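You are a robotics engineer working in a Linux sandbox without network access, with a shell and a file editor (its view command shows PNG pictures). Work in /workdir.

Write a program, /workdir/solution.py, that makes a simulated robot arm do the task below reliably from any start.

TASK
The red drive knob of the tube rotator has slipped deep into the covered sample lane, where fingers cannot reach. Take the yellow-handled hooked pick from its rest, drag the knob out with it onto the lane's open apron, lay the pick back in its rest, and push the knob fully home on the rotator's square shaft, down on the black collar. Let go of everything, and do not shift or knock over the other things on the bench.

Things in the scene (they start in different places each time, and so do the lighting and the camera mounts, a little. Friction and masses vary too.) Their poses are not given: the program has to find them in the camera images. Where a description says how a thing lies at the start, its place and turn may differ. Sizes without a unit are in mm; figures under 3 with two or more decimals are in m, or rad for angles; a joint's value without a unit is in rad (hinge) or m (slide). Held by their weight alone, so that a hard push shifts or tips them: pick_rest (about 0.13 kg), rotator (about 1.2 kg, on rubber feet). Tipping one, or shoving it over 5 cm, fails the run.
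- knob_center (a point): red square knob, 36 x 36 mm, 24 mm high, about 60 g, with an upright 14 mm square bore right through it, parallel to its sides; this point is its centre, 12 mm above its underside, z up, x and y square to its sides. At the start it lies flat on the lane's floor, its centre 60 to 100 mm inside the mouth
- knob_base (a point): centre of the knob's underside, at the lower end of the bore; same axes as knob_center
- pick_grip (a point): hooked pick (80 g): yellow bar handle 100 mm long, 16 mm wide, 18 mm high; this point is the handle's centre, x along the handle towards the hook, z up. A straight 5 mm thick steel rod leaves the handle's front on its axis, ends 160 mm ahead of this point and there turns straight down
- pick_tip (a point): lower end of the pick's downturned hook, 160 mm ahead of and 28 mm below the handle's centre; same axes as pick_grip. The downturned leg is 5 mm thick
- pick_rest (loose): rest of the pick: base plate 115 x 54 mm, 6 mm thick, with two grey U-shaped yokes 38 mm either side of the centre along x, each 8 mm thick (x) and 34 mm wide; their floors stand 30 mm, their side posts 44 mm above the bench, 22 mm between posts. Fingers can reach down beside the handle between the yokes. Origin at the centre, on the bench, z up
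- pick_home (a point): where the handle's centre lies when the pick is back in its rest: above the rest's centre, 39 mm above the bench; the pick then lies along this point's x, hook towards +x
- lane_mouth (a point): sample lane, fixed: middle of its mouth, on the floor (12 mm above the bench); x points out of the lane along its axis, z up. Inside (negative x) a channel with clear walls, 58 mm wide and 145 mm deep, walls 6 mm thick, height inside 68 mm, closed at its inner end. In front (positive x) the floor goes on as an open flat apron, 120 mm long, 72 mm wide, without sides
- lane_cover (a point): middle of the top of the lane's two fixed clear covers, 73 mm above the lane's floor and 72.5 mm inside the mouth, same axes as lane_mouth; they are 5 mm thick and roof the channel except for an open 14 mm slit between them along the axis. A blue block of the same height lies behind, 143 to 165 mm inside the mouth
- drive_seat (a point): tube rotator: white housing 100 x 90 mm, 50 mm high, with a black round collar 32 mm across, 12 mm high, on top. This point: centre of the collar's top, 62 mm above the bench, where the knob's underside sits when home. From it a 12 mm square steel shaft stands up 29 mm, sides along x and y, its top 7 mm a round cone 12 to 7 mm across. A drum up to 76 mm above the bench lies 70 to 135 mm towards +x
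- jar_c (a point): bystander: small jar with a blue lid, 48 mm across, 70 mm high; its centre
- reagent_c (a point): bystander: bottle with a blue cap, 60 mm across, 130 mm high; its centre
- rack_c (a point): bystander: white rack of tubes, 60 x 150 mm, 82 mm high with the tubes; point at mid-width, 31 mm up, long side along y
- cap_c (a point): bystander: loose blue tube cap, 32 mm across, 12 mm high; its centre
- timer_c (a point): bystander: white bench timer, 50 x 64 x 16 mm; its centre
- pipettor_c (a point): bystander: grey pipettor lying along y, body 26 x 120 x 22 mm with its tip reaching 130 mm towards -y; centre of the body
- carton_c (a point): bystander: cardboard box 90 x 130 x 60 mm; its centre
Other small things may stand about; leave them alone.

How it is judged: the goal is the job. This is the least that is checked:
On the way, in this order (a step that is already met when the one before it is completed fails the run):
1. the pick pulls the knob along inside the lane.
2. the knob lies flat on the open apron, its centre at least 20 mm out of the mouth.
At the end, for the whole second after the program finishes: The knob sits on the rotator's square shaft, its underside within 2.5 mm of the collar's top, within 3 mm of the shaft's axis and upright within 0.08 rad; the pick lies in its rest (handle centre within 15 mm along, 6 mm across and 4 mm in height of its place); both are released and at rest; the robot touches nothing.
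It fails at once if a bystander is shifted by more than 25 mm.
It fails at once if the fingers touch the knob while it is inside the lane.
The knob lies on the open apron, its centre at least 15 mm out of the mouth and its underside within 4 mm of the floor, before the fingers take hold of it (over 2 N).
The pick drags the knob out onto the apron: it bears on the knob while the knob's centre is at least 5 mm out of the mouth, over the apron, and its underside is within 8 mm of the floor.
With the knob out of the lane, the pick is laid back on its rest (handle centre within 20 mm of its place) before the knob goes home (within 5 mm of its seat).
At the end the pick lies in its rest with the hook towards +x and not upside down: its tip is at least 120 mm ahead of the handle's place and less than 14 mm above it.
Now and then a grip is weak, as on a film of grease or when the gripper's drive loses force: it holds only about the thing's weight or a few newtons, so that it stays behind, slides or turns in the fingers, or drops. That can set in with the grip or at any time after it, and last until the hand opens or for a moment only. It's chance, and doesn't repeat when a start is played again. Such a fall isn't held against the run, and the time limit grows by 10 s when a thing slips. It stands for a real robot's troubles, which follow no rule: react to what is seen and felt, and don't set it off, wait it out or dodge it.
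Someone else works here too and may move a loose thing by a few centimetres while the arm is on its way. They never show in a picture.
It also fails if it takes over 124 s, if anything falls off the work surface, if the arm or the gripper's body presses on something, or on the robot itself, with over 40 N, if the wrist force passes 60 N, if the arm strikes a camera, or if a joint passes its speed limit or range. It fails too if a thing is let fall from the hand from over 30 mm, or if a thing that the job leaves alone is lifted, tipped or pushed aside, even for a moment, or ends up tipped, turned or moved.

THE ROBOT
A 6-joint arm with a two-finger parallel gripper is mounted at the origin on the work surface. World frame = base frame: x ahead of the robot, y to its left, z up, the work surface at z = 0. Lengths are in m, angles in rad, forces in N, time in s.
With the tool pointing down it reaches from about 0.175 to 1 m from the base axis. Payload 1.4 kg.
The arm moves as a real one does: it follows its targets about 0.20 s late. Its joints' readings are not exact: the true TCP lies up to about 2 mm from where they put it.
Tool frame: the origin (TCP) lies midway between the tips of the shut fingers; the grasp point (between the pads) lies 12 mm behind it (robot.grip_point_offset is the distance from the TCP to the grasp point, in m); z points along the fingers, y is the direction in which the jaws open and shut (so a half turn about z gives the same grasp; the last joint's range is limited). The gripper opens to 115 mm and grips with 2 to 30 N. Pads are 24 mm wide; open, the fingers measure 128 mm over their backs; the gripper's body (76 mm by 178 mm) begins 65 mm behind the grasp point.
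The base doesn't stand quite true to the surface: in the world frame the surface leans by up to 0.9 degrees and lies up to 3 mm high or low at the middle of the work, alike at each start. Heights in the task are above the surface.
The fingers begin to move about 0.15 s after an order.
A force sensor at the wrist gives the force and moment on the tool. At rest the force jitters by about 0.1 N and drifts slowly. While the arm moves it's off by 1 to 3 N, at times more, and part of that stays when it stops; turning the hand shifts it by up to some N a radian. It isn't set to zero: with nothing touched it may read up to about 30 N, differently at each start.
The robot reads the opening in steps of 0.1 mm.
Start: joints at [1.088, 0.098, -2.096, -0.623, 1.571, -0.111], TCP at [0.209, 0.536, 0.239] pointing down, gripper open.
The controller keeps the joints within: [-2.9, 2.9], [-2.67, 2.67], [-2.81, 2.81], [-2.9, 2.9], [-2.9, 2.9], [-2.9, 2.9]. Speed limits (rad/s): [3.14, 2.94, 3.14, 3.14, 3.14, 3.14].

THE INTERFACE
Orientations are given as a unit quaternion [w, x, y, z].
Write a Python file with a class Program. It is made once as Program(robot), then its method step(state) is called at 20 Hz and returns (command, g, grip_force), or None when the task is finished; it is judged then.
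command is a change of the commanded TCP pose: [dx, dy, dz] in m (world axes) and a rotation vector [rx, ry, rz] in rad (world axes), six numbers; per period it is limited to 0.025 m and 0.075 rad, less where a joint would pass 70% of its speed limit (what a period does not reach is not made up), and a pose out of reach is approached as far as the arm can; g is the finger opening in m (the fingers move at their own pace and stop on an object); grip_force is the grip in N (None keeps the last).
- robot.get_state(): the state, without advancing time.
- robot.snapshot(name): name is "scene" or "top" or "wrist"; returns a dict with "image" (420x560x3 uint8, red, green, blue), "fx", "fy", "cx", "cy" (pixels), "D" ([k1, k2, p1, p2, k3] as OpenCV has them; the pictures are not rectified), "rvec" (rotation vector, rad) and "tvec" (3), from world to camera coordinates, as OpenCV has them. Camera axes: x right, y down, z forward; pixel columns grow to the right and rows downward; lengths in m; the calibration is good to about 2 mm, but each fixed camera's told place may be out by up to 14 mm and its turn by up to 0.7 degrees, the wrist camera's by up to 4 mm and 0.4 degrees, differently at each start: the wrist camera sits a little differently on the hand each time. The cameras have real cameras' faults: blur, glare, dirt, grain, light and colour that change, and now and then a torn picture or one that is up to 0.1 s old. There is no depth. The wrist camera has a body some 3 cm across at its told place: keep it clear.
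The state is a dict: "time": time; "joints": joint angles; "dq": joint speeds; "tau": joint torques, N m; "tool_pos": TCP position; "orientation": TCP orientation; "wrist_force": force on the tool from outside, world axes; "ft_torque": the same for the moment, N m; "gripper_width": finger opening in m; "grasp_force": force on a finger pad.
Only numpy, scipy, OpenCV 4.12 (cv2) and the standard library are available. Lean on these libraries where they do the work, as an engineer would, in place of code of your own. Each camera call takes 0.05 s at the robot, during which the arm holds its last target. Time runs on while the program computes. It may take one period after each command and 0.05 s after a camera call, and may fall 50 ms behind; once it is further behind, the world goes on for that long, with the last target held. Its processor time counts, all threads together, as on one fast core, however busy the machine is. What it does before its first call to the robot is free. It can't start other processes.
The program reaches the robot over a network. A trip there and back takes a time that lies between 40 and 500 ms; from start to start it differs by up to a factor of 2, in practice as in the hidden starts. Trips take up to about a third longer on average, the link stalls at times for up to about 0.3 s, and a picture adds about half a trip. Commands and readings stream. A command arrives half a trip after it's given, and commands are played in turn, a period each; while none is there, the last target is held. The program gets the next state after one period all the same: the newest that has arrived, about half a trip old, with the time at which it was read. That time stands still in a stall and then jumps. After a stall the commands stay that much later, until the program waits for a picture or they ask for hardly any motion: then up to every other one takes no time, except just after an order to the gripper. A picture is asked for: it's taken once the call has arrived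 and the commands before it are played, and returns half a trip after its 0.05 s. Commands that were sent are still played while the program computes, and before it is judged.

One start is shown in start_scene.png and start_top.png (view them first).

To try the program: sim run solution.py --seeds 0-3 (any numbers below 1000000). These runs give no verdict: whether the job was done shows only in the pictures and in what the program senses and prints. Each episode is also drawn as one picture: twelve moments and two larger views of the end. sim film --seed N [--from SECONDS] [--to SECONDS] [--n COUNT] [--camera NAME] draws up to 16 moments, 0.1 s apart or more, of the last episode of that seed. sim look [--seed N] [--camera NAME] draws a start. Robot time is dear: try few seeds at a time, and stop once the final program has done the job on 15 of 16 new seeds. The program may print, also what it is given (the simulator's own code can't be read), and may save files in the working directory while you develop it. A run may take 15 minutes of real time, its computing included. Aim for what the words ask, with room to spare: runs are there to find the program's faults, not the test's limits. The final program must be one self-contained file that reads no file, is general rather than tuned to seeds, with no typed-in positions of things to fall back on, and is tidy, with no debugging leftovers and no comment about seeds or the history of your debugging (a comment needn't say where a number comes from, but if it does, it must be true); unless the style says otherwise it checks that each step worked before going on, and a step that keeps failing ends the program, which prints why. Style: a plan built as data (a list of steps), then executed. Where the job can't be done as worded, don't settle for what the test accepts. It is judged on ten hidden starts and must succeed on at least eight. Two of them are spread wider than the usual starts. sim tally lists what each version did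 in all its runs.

View /workdir/start_scene.png

View /workdir/start_top.png

```bash
cd /workdir; ls -la; sim --help; sim run --help; sim look --help; sim film --help; nproc; python3 -V; python3 -c "import matplotlib"
```

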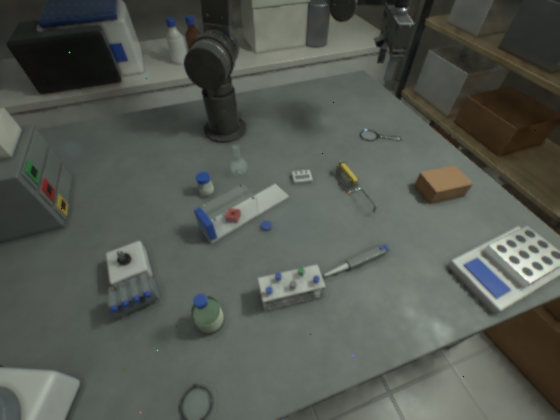

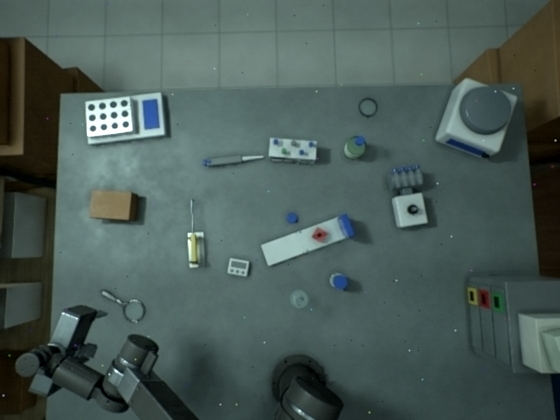

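```text
total 496
drwxr-xr-x  3 agent agent   4096 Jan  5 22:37 .
drwxr-xr-x 23 root  root    4096 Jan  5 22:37 ..
drwxr-xr-x  2 agent agent   4096 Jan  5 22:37 pics
-rw-r--r--  1 agent agent 226446 Jan  1  1970 start_scene.png
-rw-r--r--  1 agent agent 262302 Jan  1  1970 start_top.png
usage: sim [-h] {run,look,film,tally} ...

positional arguments:
  {run,look,film,tally}

options:
  -h, --help            show this help message and exit
usage: sim run [-h] [--seeds SEEDS] [--film] program

positional arguments:
  program

options:
  -h, --help     show this help message and exit
  --seeds SEEDS
  --film
usage: sim look [-h] [--seed SEED] [--camera CAMERA]

options:
  -h, --help       show this help message and exit
  --seed SEED
  --camera CAMERA
usage: sim film [-h] [--seed SEED] [--from START] [--to STOP] [--n N]
                [--camera CAMERA]

options:
  -h, --help       show this help message and exit
  --seed SEED
  --from START
  --to STOP
  --n N
  --camera CAMERA
4
Python 3.13.15
Traceback (most recent call last):
  File "<string>", line 1, in <module>
    import matplotlib
ModuleNotFoundError: No module named 'matplotlib'
```

```bash
cd /workdir; mkdir -p d; cat > p0.py <<'E'
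import numpy as np, cv2, pickle, time, os
class Program:
    def __init__(s, robot):
        s.r=robot; print([a for a in dir(robot) if not a.startswith('_')], robot.grip_point_offset)
    def step(s, st):
        out={'st':st}
        for n in ('top','scene','wrist'):
            out[n]=s.r.snapshot(n)
            print(n,{k:np.round(v,4).tolist() for k,v in out[n].items() if k!='image'}, s.r.get_state()['time'])
        print(st)
        k=len([f for f in os.listdir('d') if f.startswith('s0_')])
        pickle.dump(out,open('d/s0_%d.pkl'%int(time.time()*1000),'wb'))
        return None
E
time sim run p0.py --seeds 0-7; ls d pics; sim tally
```

```text
seed 0: ran (2.58 s)
  peaks (forces smoothed over 0.04 s; joint_speed as a share of its limit): {'wrist_N': 0.02, 'joint_speed': 0.0}
  printed:
    ['MotionError', 'get_state', 'grip_point_offset', 'snapshot'] 0.0115
    top {'fx': 372.89, 'fy': 372.89, 'cx': 279.5, 'cy': 209.5, 'D': [-0.05, 0.06, 0.0, 0.0, 0.0], 'rvec': [2.1387, -2.1672, 0.1373], 'tvec': [0.0317, 0.5542, 1.1525]} 0.2667
    scene {'fx': 290.6167, 'fy': 290.6167, 'cx': 279.5, 'cy': 209.5, 'D': [0.0016, 0.0, 0.0, 0.0, 0.0], 'rvec': [2.0462, 1.5381, -0.5071], 'tvec': [-0.1879, -0.3456, 1.2001]} 0.7167
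    wrist {'fx': 343.5075, 'fy': 342.6062, 'cx': 277.6713, 'cy': 212.4225, 'D': [-0.0511, 0.0548, -0.0, 0.0004, -0.0177], 'rvec': [-2.8146, 0.5298, 0.0746], 'tvec': [-0.0239, 0.518, 0.5531]} 1.1167
    {'time': 0.0, 'joints': array([ 1.08758694,  0.09858903, -2.095709  , -0.62241692,  1.57079826,
           -0.1114204 ]), 'dq': array([ 0.00026194, -0.00043979, -0.00130608, -0.00078487, -0.00126672,
           -0.00030928]), 'tau': array([ 1.78642066e-01, -1.78071834e+01,  1.51573589e+01, -2.27942467e+00,
            1.53492802e-03,  3.94595223e-03]), 'tool_pos': array([0.20885105, 0.53561594, 0.23805946]), 'orientation': array([ 2.53490958e-04,  8.25615640e-01,  5.64232684e-01, -4.79510107e-04]), 'wrist_force': array([ 3.18816494,  5.92772873, -9.91619196]), 'ft_torque': array([ 0.14582566, -0.18662815, -0.06366482]), 'grasp_force': 0.0, 'gripper_width': 0.11515500000000001}
seed 1: ran (2.56 s)
  peaks (forces smoothed over 0.04 s; joint_speed as a share of its limit): {'wrist_N': 0.02, 'joint_speed': 0.0}
  printed:
    ['MotionError', 'get_state', 'grip_point_offset', 'snapshot'] 0.0115
    top {'fx': 372.89, 'fy': 372.89, 'cx': 279.5, 'cy': 209.5, 'D': [-0.05, 0.06, 0.0, 0.0, 0.0], 'rvec': [2.1212, -2.1653, 0.1371], 'tvec': [0.0597, 0.5396, 1.1647]} 0.3
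    scene {'fx': 290.6167, 'fy': 290.6167, 'cx': 279.5, 'cy': 209.5, 'D': [0.0016, 0.0, 0.0, 0.0, 0.0], 'rvec': [2.0522, 1.4679, -0.5055], 'tvec': [-0.2225, -0.3397, 1.1758]} 0.6833
    wrist {'fx': 343.5075, 'fy': 342.6062, 'cx': 277.6713, 'cy': 212.4225, 'D': [-0.0511, 0.0548, -0.0, 0.0004, -0.0177], 'rvec': [-2.8146, 0.5298, 0.0746], 'tvec': [-0.0239, 0.518, 0.5531]} 1.075
    {'time': 0.0, 'joints': array([ 1.08759633,  0.09859763, -2.09572209, -0.62242627,  1.57080091,
           -0.11139557]), 'dq': array([-0.00054314,  0.00012773, -0.00113437, -0.00034879,  0.00097355,
            0.00070654]), 'tau': array([ 1.80739244e-01, -1.78198651e+01,  1.51621454e+01, -2.27798847e+00,
            1.22216755e-02,  9.08346244e-03]), 'tool_pos': array([0.20884342, 0.53561415, 0.23804919]), 'orientation': array([ 2.55223784e-04,  8.25619994e-01,  5.64226307e-01, -4.85581068e-04]), 'wrist_force': array([ 0.82750288, -5.79362006, -2.56087016]), 'ft_torque': array([-0.05418769,  0.02830378, -0.0665696 ]), 'grasp_force': 0.0, 'gripper_width': 0.11515500000000001}
seed 2: ran (2.53 s)
  peaks (forces smoothed over 0.04 s; joint_speed as a share of its limit): {'wrist_N': 0.01, 'joint_speed': 0.0}
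  printed:
    ['MotionError', 'get_state', 'grip_point_offset', 'snapshot'] 0.0115
    top {'fx': 372.89, 'fy': 372.89, 'cx': 279.5, 'cy': 209.5, 'D': [-0.05, 0.06, 0.0, 0.0, 0.0], 'rvec': [2.174, -2.1429, 0.1704], 'tvec': [0.0189, 0.5598, 1.1784]} 0.3083
    scene {'fx': 290.6167, 'fy': 290.6167, 'cx': 279.5, 'cy': 209.5, 'D': [0.0016, 0.0, 0.0, 0.0, 0.0], 'rvec': [2.039, 1.5571, -0.5339], 'tvec': [-0.1725, -0.3669, 1.1961]} 0.7167
    wrist {'fx': 343.5075, 'fy': 342.6062, 'cx': 277.6713, 'cy': 212.4225, 'D': [-0.0511, 0.0548, -0.0, 0.0004, -0.0177], 'rvec': [-2.8146, 0.5298, 0.0746], 'tvec': [-0.0239, 0.5181, 0.5531]} 1.1083
    {'time': 0.0, 'joints': array([ 1.08760897,  0.09859795, -2.09571605, -0.6224178 ,  1.5707907 ,
           -0.11138804]), 'dq': array([-0.00068832, -0.00059914,  0.00060012,  0.00011971,  0.00040944,
           -0.00116533]), 'tau': array([ 1.78676808e-01, -1.78283898e+01,  1.51569809e+01, -2.27961747e+00,
            2.41245335e-03, -6.88873006e-03]), 'tool_pos': array([0.20883905, 0.53561671, 0.23805078]), 'orientation': array([ 2.60383815e-04,  8.25618551e-01,  5.64228416e-01, -4.84399334e-04]), 'wrist_force': array([-0.24015825, -2.09053392, -8.54774252]), 'ft_torque': array([ 0.07586691,  0.11630666, -0.02919003]), 'grasp_force': 0.0, 'gripper_width': 0.11515500000000001}
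seed 3: ran (2.38 s)
  peaks (forces smoothed over 0.04 s; joint_speed as a share of its limit): {'wrist_N': 0.01, 'joint_speed': 0.0}
  printed:
    ['MotionError', 'get_state', 'grip_point_offset', 'snapshot'] 0.0115
    top {'fx': 372.89, 'fy': 372.89, 'cx': 279.5, 'cy': 209.5, 'D': [-0.05, 0.06, 0.0, 0.0, 0.0], 'rvec': [2.1883, -2.138, 0.1037], 'tvec': [0.0328, 0.532, 1.1936]} 0.2583
    scene {'fx': 290.6167, 'fy': 290.6167, 'cx': 279.5, 'cy': 209.5, 'D': [0.0016, 0.0, 0.0, 0.0, 0.0], 'rvec': [2.0518, 1.5381, -0.5251], 'tvec': [-0.179, -0.3695, 1.1983]} 0.575
    wrist {'fx': 343.5075, 'fy': 342.6062, 'cx': 277.6713, 'cy': 212.4225, 'D': [-0.0511, 0.0548, -0.0, 0.0004, -0.0177], 'rvec': [-2.8146, 0.5298, 0.0746], 'tvec': [-0.0239, 0.5181, 0.5531]} 0.9833
    {'time': 0.0, 'joints': array([ 1.08759986,  0.09859627, -2.09572543, -0.62241887,  1.57081355,
           -0.11140052]), 'dq': array([-8.80046326e-04,  5.04187830e-04, -1.28083149e-05,  3.51457447e-04,
           -5.25975986e-04, -8.91928810e-04]), 'tau': array([ 1.70582558e-01, -1.78427122e+01,  1.51548022e+01, -2.26876763e+00,
            6.97606354e-03, -1.30929577e-03]), 'tool_pos': array([0.20883772, 0.5356134 , 0.23804697]), 'orientation': array([ 2.51841902e-04,  8.25617602e-01,  5.64229802e-01, -4.92682029e-04]), 'wrist_force': array([2.8412582 , 0.08842718, 0.46036991]), 'ft_torque': array([-0.00326449, -0.03732801, -0.01328287]), 'grasp_force': 0.0, 'gripper_width': 0.11515500000000001}
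seed 4: ran (2.48 s)
  peaks (forces smoothed over 0.04 s; joint_speed as a share of its limit): {'wrist_N': 0.01, 'joint_speed': 0.0}
  printed:
    ['MotionError', 'get_state', 'grip_point_offset', 'snapshot'] 0.0115
    top {'fx': 372.89, 'fy': 372.89, 'cx': 279.5, 'cy': 209.5, 'D': [-0.05, 0.06, 0.0, 0.0, 0.0], 'rvec': [2.144, -2.1325, 0.1302], 'tvec': [0.0437, 0.546, 1.1628]} 0.2917
    scene {'fx': 290.6167, 'fy': 290.6167, 'cx': 279.5, 'cy': 209.5, 'D': [0.0016, 0.0, 0.0, 0.0, 0.0], 'rvec': [2.0232, 1.5187, -0.5526], 'tvec': [-0.1967, -0.3125, 1.2107]} 0.725
    wrist {'fx': 343.5075, 'fy': 342.6062, 'cx': 277.6713, 'cy': 212.4225, 'D': [-0.0511, 0.0548, -0.0, 0.0004, -0.0177], 'rvec': [-2.8146, 0.5298, 0.0746], 'tvec': [-0.0239, 0.518, 0.5531]} 1.075
    {'time': 0.0, 'joints': array([ 1.08759854,  0.09859803, -2.0957187 , -0.62241134,  1.57080287,
           -0.11140116]), 'dq': array([-4.47473376e-04,  1.98186371e-04, -4.71358269e-04, -8.20001992e-04,
           -8.33325363e-04, -3.23464117e-05]), 'tau': array([ 1.76990233e-01, -1.78358934e+01,  1.51547589e+01, -2.27578234e+00,
           -6.23638446e-03, -5.21458093e-03]), 'tool_pos': array([0.20884113, 0.53561341, 0.23804825]), 'orientation': array([ 2.57157035e-04,  8.25617791e-01,  5.64229524e-01, -4.91311825e-04]), 'wrist_force': array([-7.18449103, -0.69172967, -2.12098904]), 'ft_torque': array([ 0.00431858,  0.22176442, -0.07151707]), 'grasp_force': 0.0, 'gripper_width': 0.11515500000000001}
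seed 5: ran (2.45 s)
  peaks (forces smoothed over 0.04 s; joint_speed as a share of its limit): {'wrist_N': 0.01, 'joint_speed': 0.0}
  printed:
    ['MotionError', 'get_state', 'grip_point_offset', 'snapshot'] 0.0115
    top {'fx': 372.89, 'fy': 372.89, 'cx': 279.5, 'cy': 209.5, 'D': [-0.05, 0.06, 0.0, 0.0, 0.0], 'rvec': [2.1393, -2.1844, 0.1525], 'tvec': [0.0386, 0.538, 1.1609]} 0.4083
    scene {'fx': 290.6167, 'fy': 290.6167, 'cx': 279.5, 'cy': 209.5, 'D': [0.0016, 0.0, 0.0, 0.0, 0.0], 'rvec': [2.0438, 1.5334, -0.5089], 'tvec': [-0.1862, -0.36, 1.1951]} 0.7333
    wrist {'fx': 343.5075, 'fy': 342.6062, 'cx': 277.6713, 'cy': 212.4225, 'D': [-0.0511, 0.0548, -0.0, 0.0004, -0.0177], 'rvec': [-2.8146, 0.5298, 0.0746], 'tvec': [-0.0239, 0.5181, 0.5531]} 1.0667
    {'time': 0.0, 'joints': array([ 1.08760057,  0.09858808, -2.09572114, -0.62243318,  1.57080465,
           -0.11141295]), 'dq': array([-3.88517513e-06,  1.15117950e-03, -7.07797527e-04, -1.33943119e-03,
            6.28216079e-05, -3.27583685e-04]), 'tau': array([ 1.77946827e-01, -1.78536182e+01,  1.51450723e+01, -2.27132492e+00,
           -8.83201357e-03,  4.57999447e-03]), 'tool_pos': array([0.20884151, 0.53561743, 0.23805632]), 'orientation': array([ 2.49484830e-04,  8.25613899e-01,  5.64235233e-01, -4.78768619e-04]), 'wrist_force': array([ 1.27329116, -6.94193396, -1.38743212]), 'ft_torque': array([-0.4228416 , -0.1369831 ,  0.28687335]), 'grasp_force': 0.0, 'gripper_width': 0.11515500000000001}
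seed 6: ran (2.34 s)
  peaks (forces smoothed over 0.04 s; joint_speed as a share of its limit): {'wrist_N': 0.01, 'joint_speed': 0.0}
  printed:
    ['MotionError', 'get_state', 'grip_point_offset', 'snapshot'] 0.0115
    top {'fx': 372.89, 'fy': 372.89, 'cx': 279.5, 'cy': 209.5, 'D': [-0.05, 0.06, 0.0, 0.0, 0.0], 'rvec': [2.179, -2.1446, 0.1286], 'tvec': [0.0114, 0.5517, 1.1711]} 0.2167
    scene {'fx': 290.6167, 'fy': 290.6167, 'cx': 279.5, 'cy': 209.5, 'D': [0.0016, 0.0, 0.0, 0.0, 0.0], 'rvec': [2.0614, 1.5085, -0.5038], 'tvec': [-0.2122, -0.3449, 1.194]} 0.6
    wrist {'fx': 343.5075, 'fy': 342.6062, 'cx': 277.6713, 'cy': 212.4225, 'D': [-0.0511, 0.0548, -0.0, 0.0004, -0.0177], 'rvec': [-2.8146, 0.5298, 0.0746], 'tvec': [-0.0239, 0.518, 0.5531]} 0.9417
    {'time': 0.0, 'joints': array([ 1.0875861 ,  0.09858653, -2.09572148, -0.62242289,  1.57078758,
           -0.11138966]), 'dq': array([-9.49599345e-04,  9.26246398e-04, -5.44483274e-05, -9.11925266e-04,
           -6.68959946e-04,  5.45079895e-05]), 'tau': array([ 1.73982993e-01, -1.78369141e+01,  1.51563411e+01, -2.26671946e+00,
            1.16678941e-02,  4.40202687e-03]), 'tool_pos': array([0.2088514 , 0.53561071, 0.23805529]), 'orientation': array([ 2.59156565e-04,  8.25624547e-01,  5.64219648e-01, -4.78776301e-04]), 'wrist_force': array([-3.01171634,  7.95177775,  0.86864862]), 'ft_torque': array([0.20831857, 0.06529557, 0.05581981]), 'grasp_force': 0.0, 'gripper_width': 0.11515500000000001}
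seed 7: ran (3.02 s)
  peaks (forces smoothed over 0.04 s; joint_speed as a share of its limit): {'wrist_N': 0.02, 'joint_speed': 0.0}
  printed:
    ['MotionError', 'get_state', 'grip_point_offset', 'snapshot'] 0.0115
    top {'fx': 372.89, 'fy': 372.89, 'cx': 279.5, 'cy': 209.5, 'D': [-0.05, 0.06, 0.0, 0.0, 0.0], 'rvec': [2.1685, -2.0996, 0.1399], 'tvec': [0.0306, 0.5466, 1.1458]} 0.45
    scene {'fx': 290.6167, 'fy': 290.6167, 'cx': 279.5, 'cy': 209.5, 'D': [0.0016, 0.0, 0.0, 0.0, 0.0], 'rvec': [2.0763, 1.479, -0.527], 'tvec': [-0.2014, -0.3428, 1.1666]} 0.9167
    wrist {'fx': 343.5075, 'fy': 342.6062, 'cx': 277.6713, 'cy': 212.4225, 'D': [-0.0511, 0.0548, -0.0, 0.0004, -0.0177], 'rvec': [-2.8146, 0.5298, 0.0746], 'tvec': [-0.0239, 0.518, 0.5531]} 1.5667
    {'time': 0.0, 'joints': array([ 1.08758954,  0.09859835, -2.09572348, -0.62243679,  1.57080295,
           -0.11140991]), 'dq': array([-7.84479028e-04, -3.35191722e-05, -7.87027875e-05, -1.95491434e-04,
            6.69360970e-04, -9.82234658e-04]), 'tau': array([ 1.76739116e-01, -1.78260105e+01,  1.51485025e+01, -2.25749652e+00,
           -4.99780177e-03, -1.33716872e-02]), 'tool_pos': array([0.20884739, 0.53561431, 0.23804982]), 'orientation': array([ 2.52348894e-04,  8.25617866e-01,  5.64229424e-01, -4.82347048e-04]), 'wrist_force': array([ 1.68369361, -5.57275562,  0.59329874]), 'ft_torque': array([-0.11191089, -0.03918223, -0.00430132]), 'grasp_force': 0.0, 'gripper_width': 0.11515500000000001}
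8 run
d:
s0_1799188711234.pkl
s0_1799188711279.pkl
s0_1799188711321.pkl
s0_1799188711333.pkl
s0_1799188714956.pkl
s0_1799188714987.pkl
s0_1799188715169.pkl
s0_1799188715269.pkl

pics:
version 1, p0.py: 8 runs, on seeds 0-7; peak wrist force 0 N, highest fall 0 mm, largest shift of a thing to be left alone 0 mm
The program as it stands hasn't run.

real	0m8.112s
user	0m0.020s
sys	0m0.008s
```

```bash
cd /workdir; cat > v0.py <<'E'
import pickle,glob,cv2,numpy as np
from scipy.spatial.transform import Rotation as R
D=[pickle.load(open(f,'rb')) for f in sorted(glob.glob('d/s0_*'))]
ims=[cv2.resize(d['top']['image'][100:350,110:490],None,fx=1.7,fy=1.7,interpolation=cv2.INTER_CUBIC) for d in D]
ims.append(cv2.resize(D[0]['wrist']['image'],ims[0].shape[1::-1]))
cv2.imwrite('a.png',np.vstack([np.hstack(ims[i:i+3]) for i in (0,3,6)])[...,::-1])
d=D[0];w=d['wrist'];st=d['st']
Rc=R.from_rotvec(w['rvec']).as_matrix();C=-Rc.T@w['tvec'];Rt=R.from_quat(st['orientation'],scalar_first=True).as_matrix()
print(Rt.T@(C-st['tool_pos']),'\n',Rt.T@Rc.T,'\n',Rt)
for n in('top','scene'):
  w=d[n];Rc=R.from_rotvec(w['rvec']).as_matrix();print(-Rc.T@w['tvec'])
E
python3 v0.py
```

View /workdir/a.png

```text
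[ 0.0762088   0.02395862 -0.14955597] 
 [[-2.51087127e-04 -9.60977557e-01 -2.76626230e-01]
 [ 9.99999865e-01 -3.67188820e-04  3.67908433e-04]
 [-4.55125806e-04 -2.76626100e-01  9.60977520e-01]] 
 [[ 3.63288977e-01  9.31676360e-01 -5.29340498e-04]
 [ 9.31675863e-01 -3.63289335e-01 -9.71821982e-04]
 [-1.09772732e-03 -1.40121552e-04 -9.99999388e-01]]
[0.40342379 0.03268749 1.24294858]
[ 1.03457676 -0.11651743  0.72141113]
```

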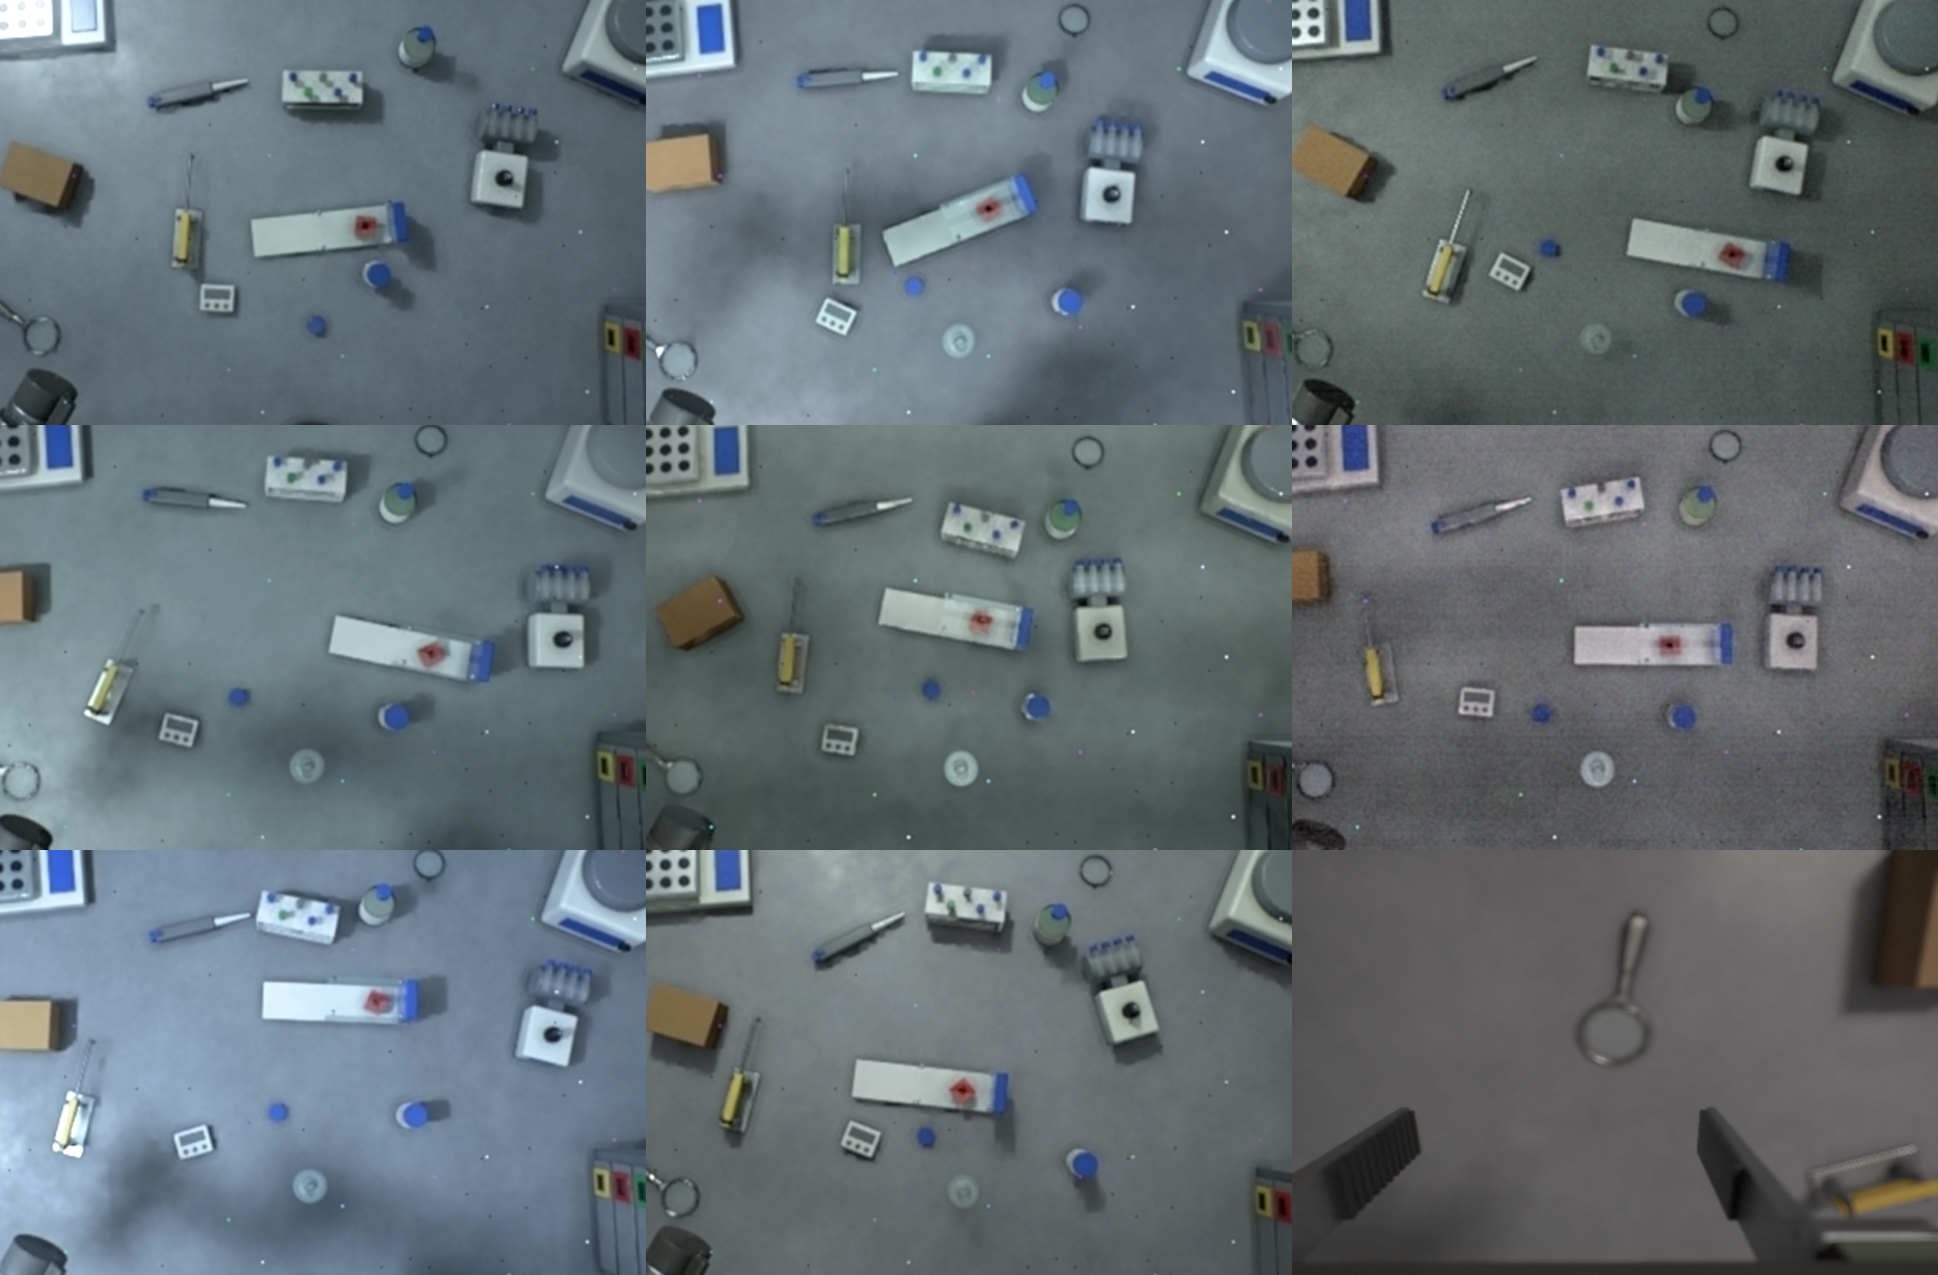

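```bash
cd /workdir; mkdir -p src; cat > src/a_base.py <<'E'
import cv2
import numpy as np
from scipy.optimize import least_squares
from scipy.spatial.transform import Rotation

cv2.setNumThreads(1)

DT = 0.05
MM = 1e-3
UP = np.array([0.0, 0.0, 1.0])


# ---------------------------------------------------------------- poses (4 x 4 matrices)

def pose(position=(0, 0, 0), rotvec=(0, 0, 0)):
    T = np.eye(4)
    T[:3, :3] = cv2.Rodrigues(np.array(rotvec, float))[0]
    T[:3, 3] = position
    return T


def flat(x, y, z, yaw=0.0):
    return pose((x, y, z), (0, 0, yaw))


def inv(T):
    return np.linalg.inv(T)


def apply(T, points):
    return np.asarray(points, float) @ T[:3, :3].T + T[:3, 3]


def rotvec_of(T):
    return Rotation.from_matrix(T[:3, :3]).as_rotvec()


def yaw_of(T):
    return np.arctan2(T[1, 0], T[0, 0])


def wrap(angle, period=2 * np.pi):
    return (angle + period / 2) % period - period / 2


def raised(T, height):
    return pose(UP * height) @ T


def at_height(T, z):
    return raised(T, z - T[2, 3])


DOWN = pose(rotvec=(np.pi, 0, 0))


# ---------------------------------------------------------------- pictures

class Picture:
    """A snapshot with its camera model."""

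    def __init__(self, shot):
        self.image = shot["image"]
        self.K = np.array([[shot["fx"], 0, shot["cx"]], [0, shot["fy"], shot["cy"]], [0, 0, 1]])
        self.D = np.array(shot["D"], float)
        self.camera = inv(pose(shot["tvec"], shot["rvec"]))

    def project(self, points, camera=None):
        """Pixels of world points; cv2.projectPoints would also spend time on a Jacobian."""
        camera = self.camera if camera is None else camera
        p = (np.asarray(points) - camera[:3, 3]) @ camera[:3, :3]
        depth = np.maximum(p[..., 2], 1e-3)
        x, y = p[..., 0] / depth, p[..., 1] / depth
        k1, k2, p1, p2, k3 = self.D
        r2 = np.minimum(x * x + y * y, 1.5)
        radial = 1 + r2 * (k1 + r2 * (k2 + r2 * k3))
        u = x * radial + 2 * p1 * x * y + p2 * (r2 + 2 * x * x)
        v = y * radial + 2 * p2 * x * y + p1 * (r2 + 2 * y * y)
        return np.stack([self.K[0, 0] * u + self.K[0, 2], self.K[1, 1] * v + self.K[1, 2]], -1)
E
cat > src/b_top.py <<'E'


# ---------------------------------------------------------------- rough places from the top camera

class BenchMap:
    """The top picture as brightness and colour contrast to the bench, searched with templates."""

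    CELL = 3 * MM
    REACH = (0.10, 0.85, -0.62, 0.62)

    def __init__(self, picture):
        self.picture = picture
        image = cv2.medianBlur(picture.image, 3)
        small = cv2.medianBlur(cv2.resize(image, None, fx=0.25, fy=0.25, interpolation=cv2.INTER_AREA), 25)
        bench = cv2.resize(small, image.shape[1::-1])
        r, g, b = cv2.split(np.log((image + np.float32(8)) / (bench + np.float32(8))))
        self.layers = {
            "white": np.clip(np.minimum(np.minimum(r, g), b), -0.5, 0.5),
            "red": np.clip(r - g - np.abs(g - b), 0, 0.4),
            "yellow": np.clip(g - b - np.maximum(np.abs(r - g) - 0.15, 0) * 2, 0, 0.4),
            "blue": np.clip(b - np.maximum(r, g), 0, 0.4),
        }

    def find(self, patches, height, turn=2 * np.pi, region=REACH):
        """Best pose and score of a flat template: (layer, value, x0, x1, y0, y1) rectangles in mm."""
        half = int(max(np.hypot(max(map(abs, p[2:4])), max(map(abs, p[4:6]))) for p in patches) * MM / self.CELL) + 2
        pad = half * self.CELL
        xs = np.arange(region[0] - pad, region[1] + pad, self.CELL)
        ys = np.arange(region[2] - pad, region[3] + pad, self.CELL)
        grid = np.stack(np.broadcast_arrays(xs[None], ys[:, None], height), -1)
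        pixels = self.picture.project(grid).astype(np.float32)
        names = sorted({p[0] for p in patches})
        plan = cv2.merge([cv2.remap(self.layers[n], pixels, None, cv2.INTER_LINEAR) for n in names])
        template = np.zeros((2 * half + 1, 2 * half + 1, len(names)), np.float32)
        axis = np.arange(-half, half + 1)
        for name, value, *edges in patches:
            x0, x1, y0, y1 = np.array(edges) * MM / self.CELL
            cover = np.outer(np.clip(np.minimum(axis - y0, y1 - axis) + 0.5, 0, 1),
                             np.clip(np.minimum(axis - x0, x1 - axis) + 0.5, 0, 1))
            layer = template[..., names.index(name)]
            layer += cover * (value - layer)
        best = (-1.0, None)
        for yaw in np.arange(-turn / 2, turn / 2, np.radians(5)):
            spin = cv2.getRotationMatrix2D((half, half), -np.degrees(yaw), 1)
            turned = cv2.warpAffine(template, spin, template.shape[:2])
            _, score, _, (i, j) = cv2.minMaxLoc(cv2.matchTemplate(plan, turned, cv2.TM_CCORR))
            if score > best[0]:
                best = (score, flat(xs[i + half], ys[j + half], height, yaw))
        return best[1], best[0] / (0.4 * np.maximum(template, 0).sum())


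LANE_PLAN = [("white", -1.5, -140, 138, -54, 54), ("white", 1, -140, 120, -36, 36), ("blue", 4, -175, -143, -36, 36)]
HANDLE_PLAN = [("yellow", -0.5, -62, 62, -26, 26), ("yellow", 1, -50, 50, -9, 9)]
KNOB_PLAN = [("red", -0.3, -33, 33, -33, 33), ("red", 1, -18, 18, -18, 18)]
ROTATOR_PLAN = [("white", -1, -62, 62, -57, 57), ("white", 1, -50, 50, -45, 45), ("white", -5, -14, 14, -14, 14)]
E
cat > v1.py <<'E'
exec(open('src/a_base.py').read()+open('src/b_top.py').read())
import pickle,glob,time
for f in sorted(glob.glob('d/s0_*')):
    d=pickle.load(open(f,'rb'));t=time.time();m=BenchMap(Picture(d['top']));s=''
    for P,h,tu in((LANE_PLAN,.012,2*np.pi),(HANDLE_PLAN,.044,np.pi),(KNOB_PLAN,.03,np.pi/2),(ROTATOR_PLAN,.05,np.pi)):
        T,sc=m.find(P,h,tu);s+='| %.3f %.3f %4.0f s%.2f '%(T[0,3],T[1,3],np.degrees(yaw_of(T)),sc)
    print(s,time.time()-t)
E
python3 v1.py
```

```text
| 0.448 -0.011  100 s0.74 | 0.430 0.241   -0 s0.63 | 0.457 -0.104    0 s0.80 | 0.553 -0.359   -5 s1.68  0.8819525241851807
| 0.469 0.025  110 s0.95 | 0.424 0.220   -0 s0.58 | 0.499 -0.053  -45 s0.69 | 0.517 -0.278   -5 s1.78  0.828942060470581
| 0.448 -0.191   80 s1.04 | 0.397 0.286  -15 s0.65 | 0.433 -0.266  -35 s0.81 | 0.607 -0.362  -10 s1.76  0.7710962295532227
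| 0.487 -0.182   80 s0.84 | 0.415 0.364  -20 s0.55 | 0.472 -0.242   25 s0.79 | 0.493 -0.479   -0 s1.65  0.717975378036499
| 0.541 0.031   80 s0.88 | 0.451 0.322   -5 s0.57 | 0.529 -0.041  -25 s0.72 | 0.508 -0.266   -0 s1.51  0.8181729316711426
| 0.490 -0.092   90 s0.95 | 0.427 0.403   15 s0.65 | 0.490 -0.149    0 s0.68 | 0.502 -0.380   -0 s1.55  0.81349778175354
| 0.610 -0.047   90 s0.76 | 0.247 -0.545   -0 s0.40 | 0.604 -0.143  -25 s0.83 | 0.529 -0.464  -15 s1.63  0.8350734710693359
| 0.457 0.079   85 s0.94 | 0.418 0.418  -10 s0.51 | 0.445 -0.008  -45 s0.84 | 0.604 -0.314   20 s1.72  0.8305251598358154
```

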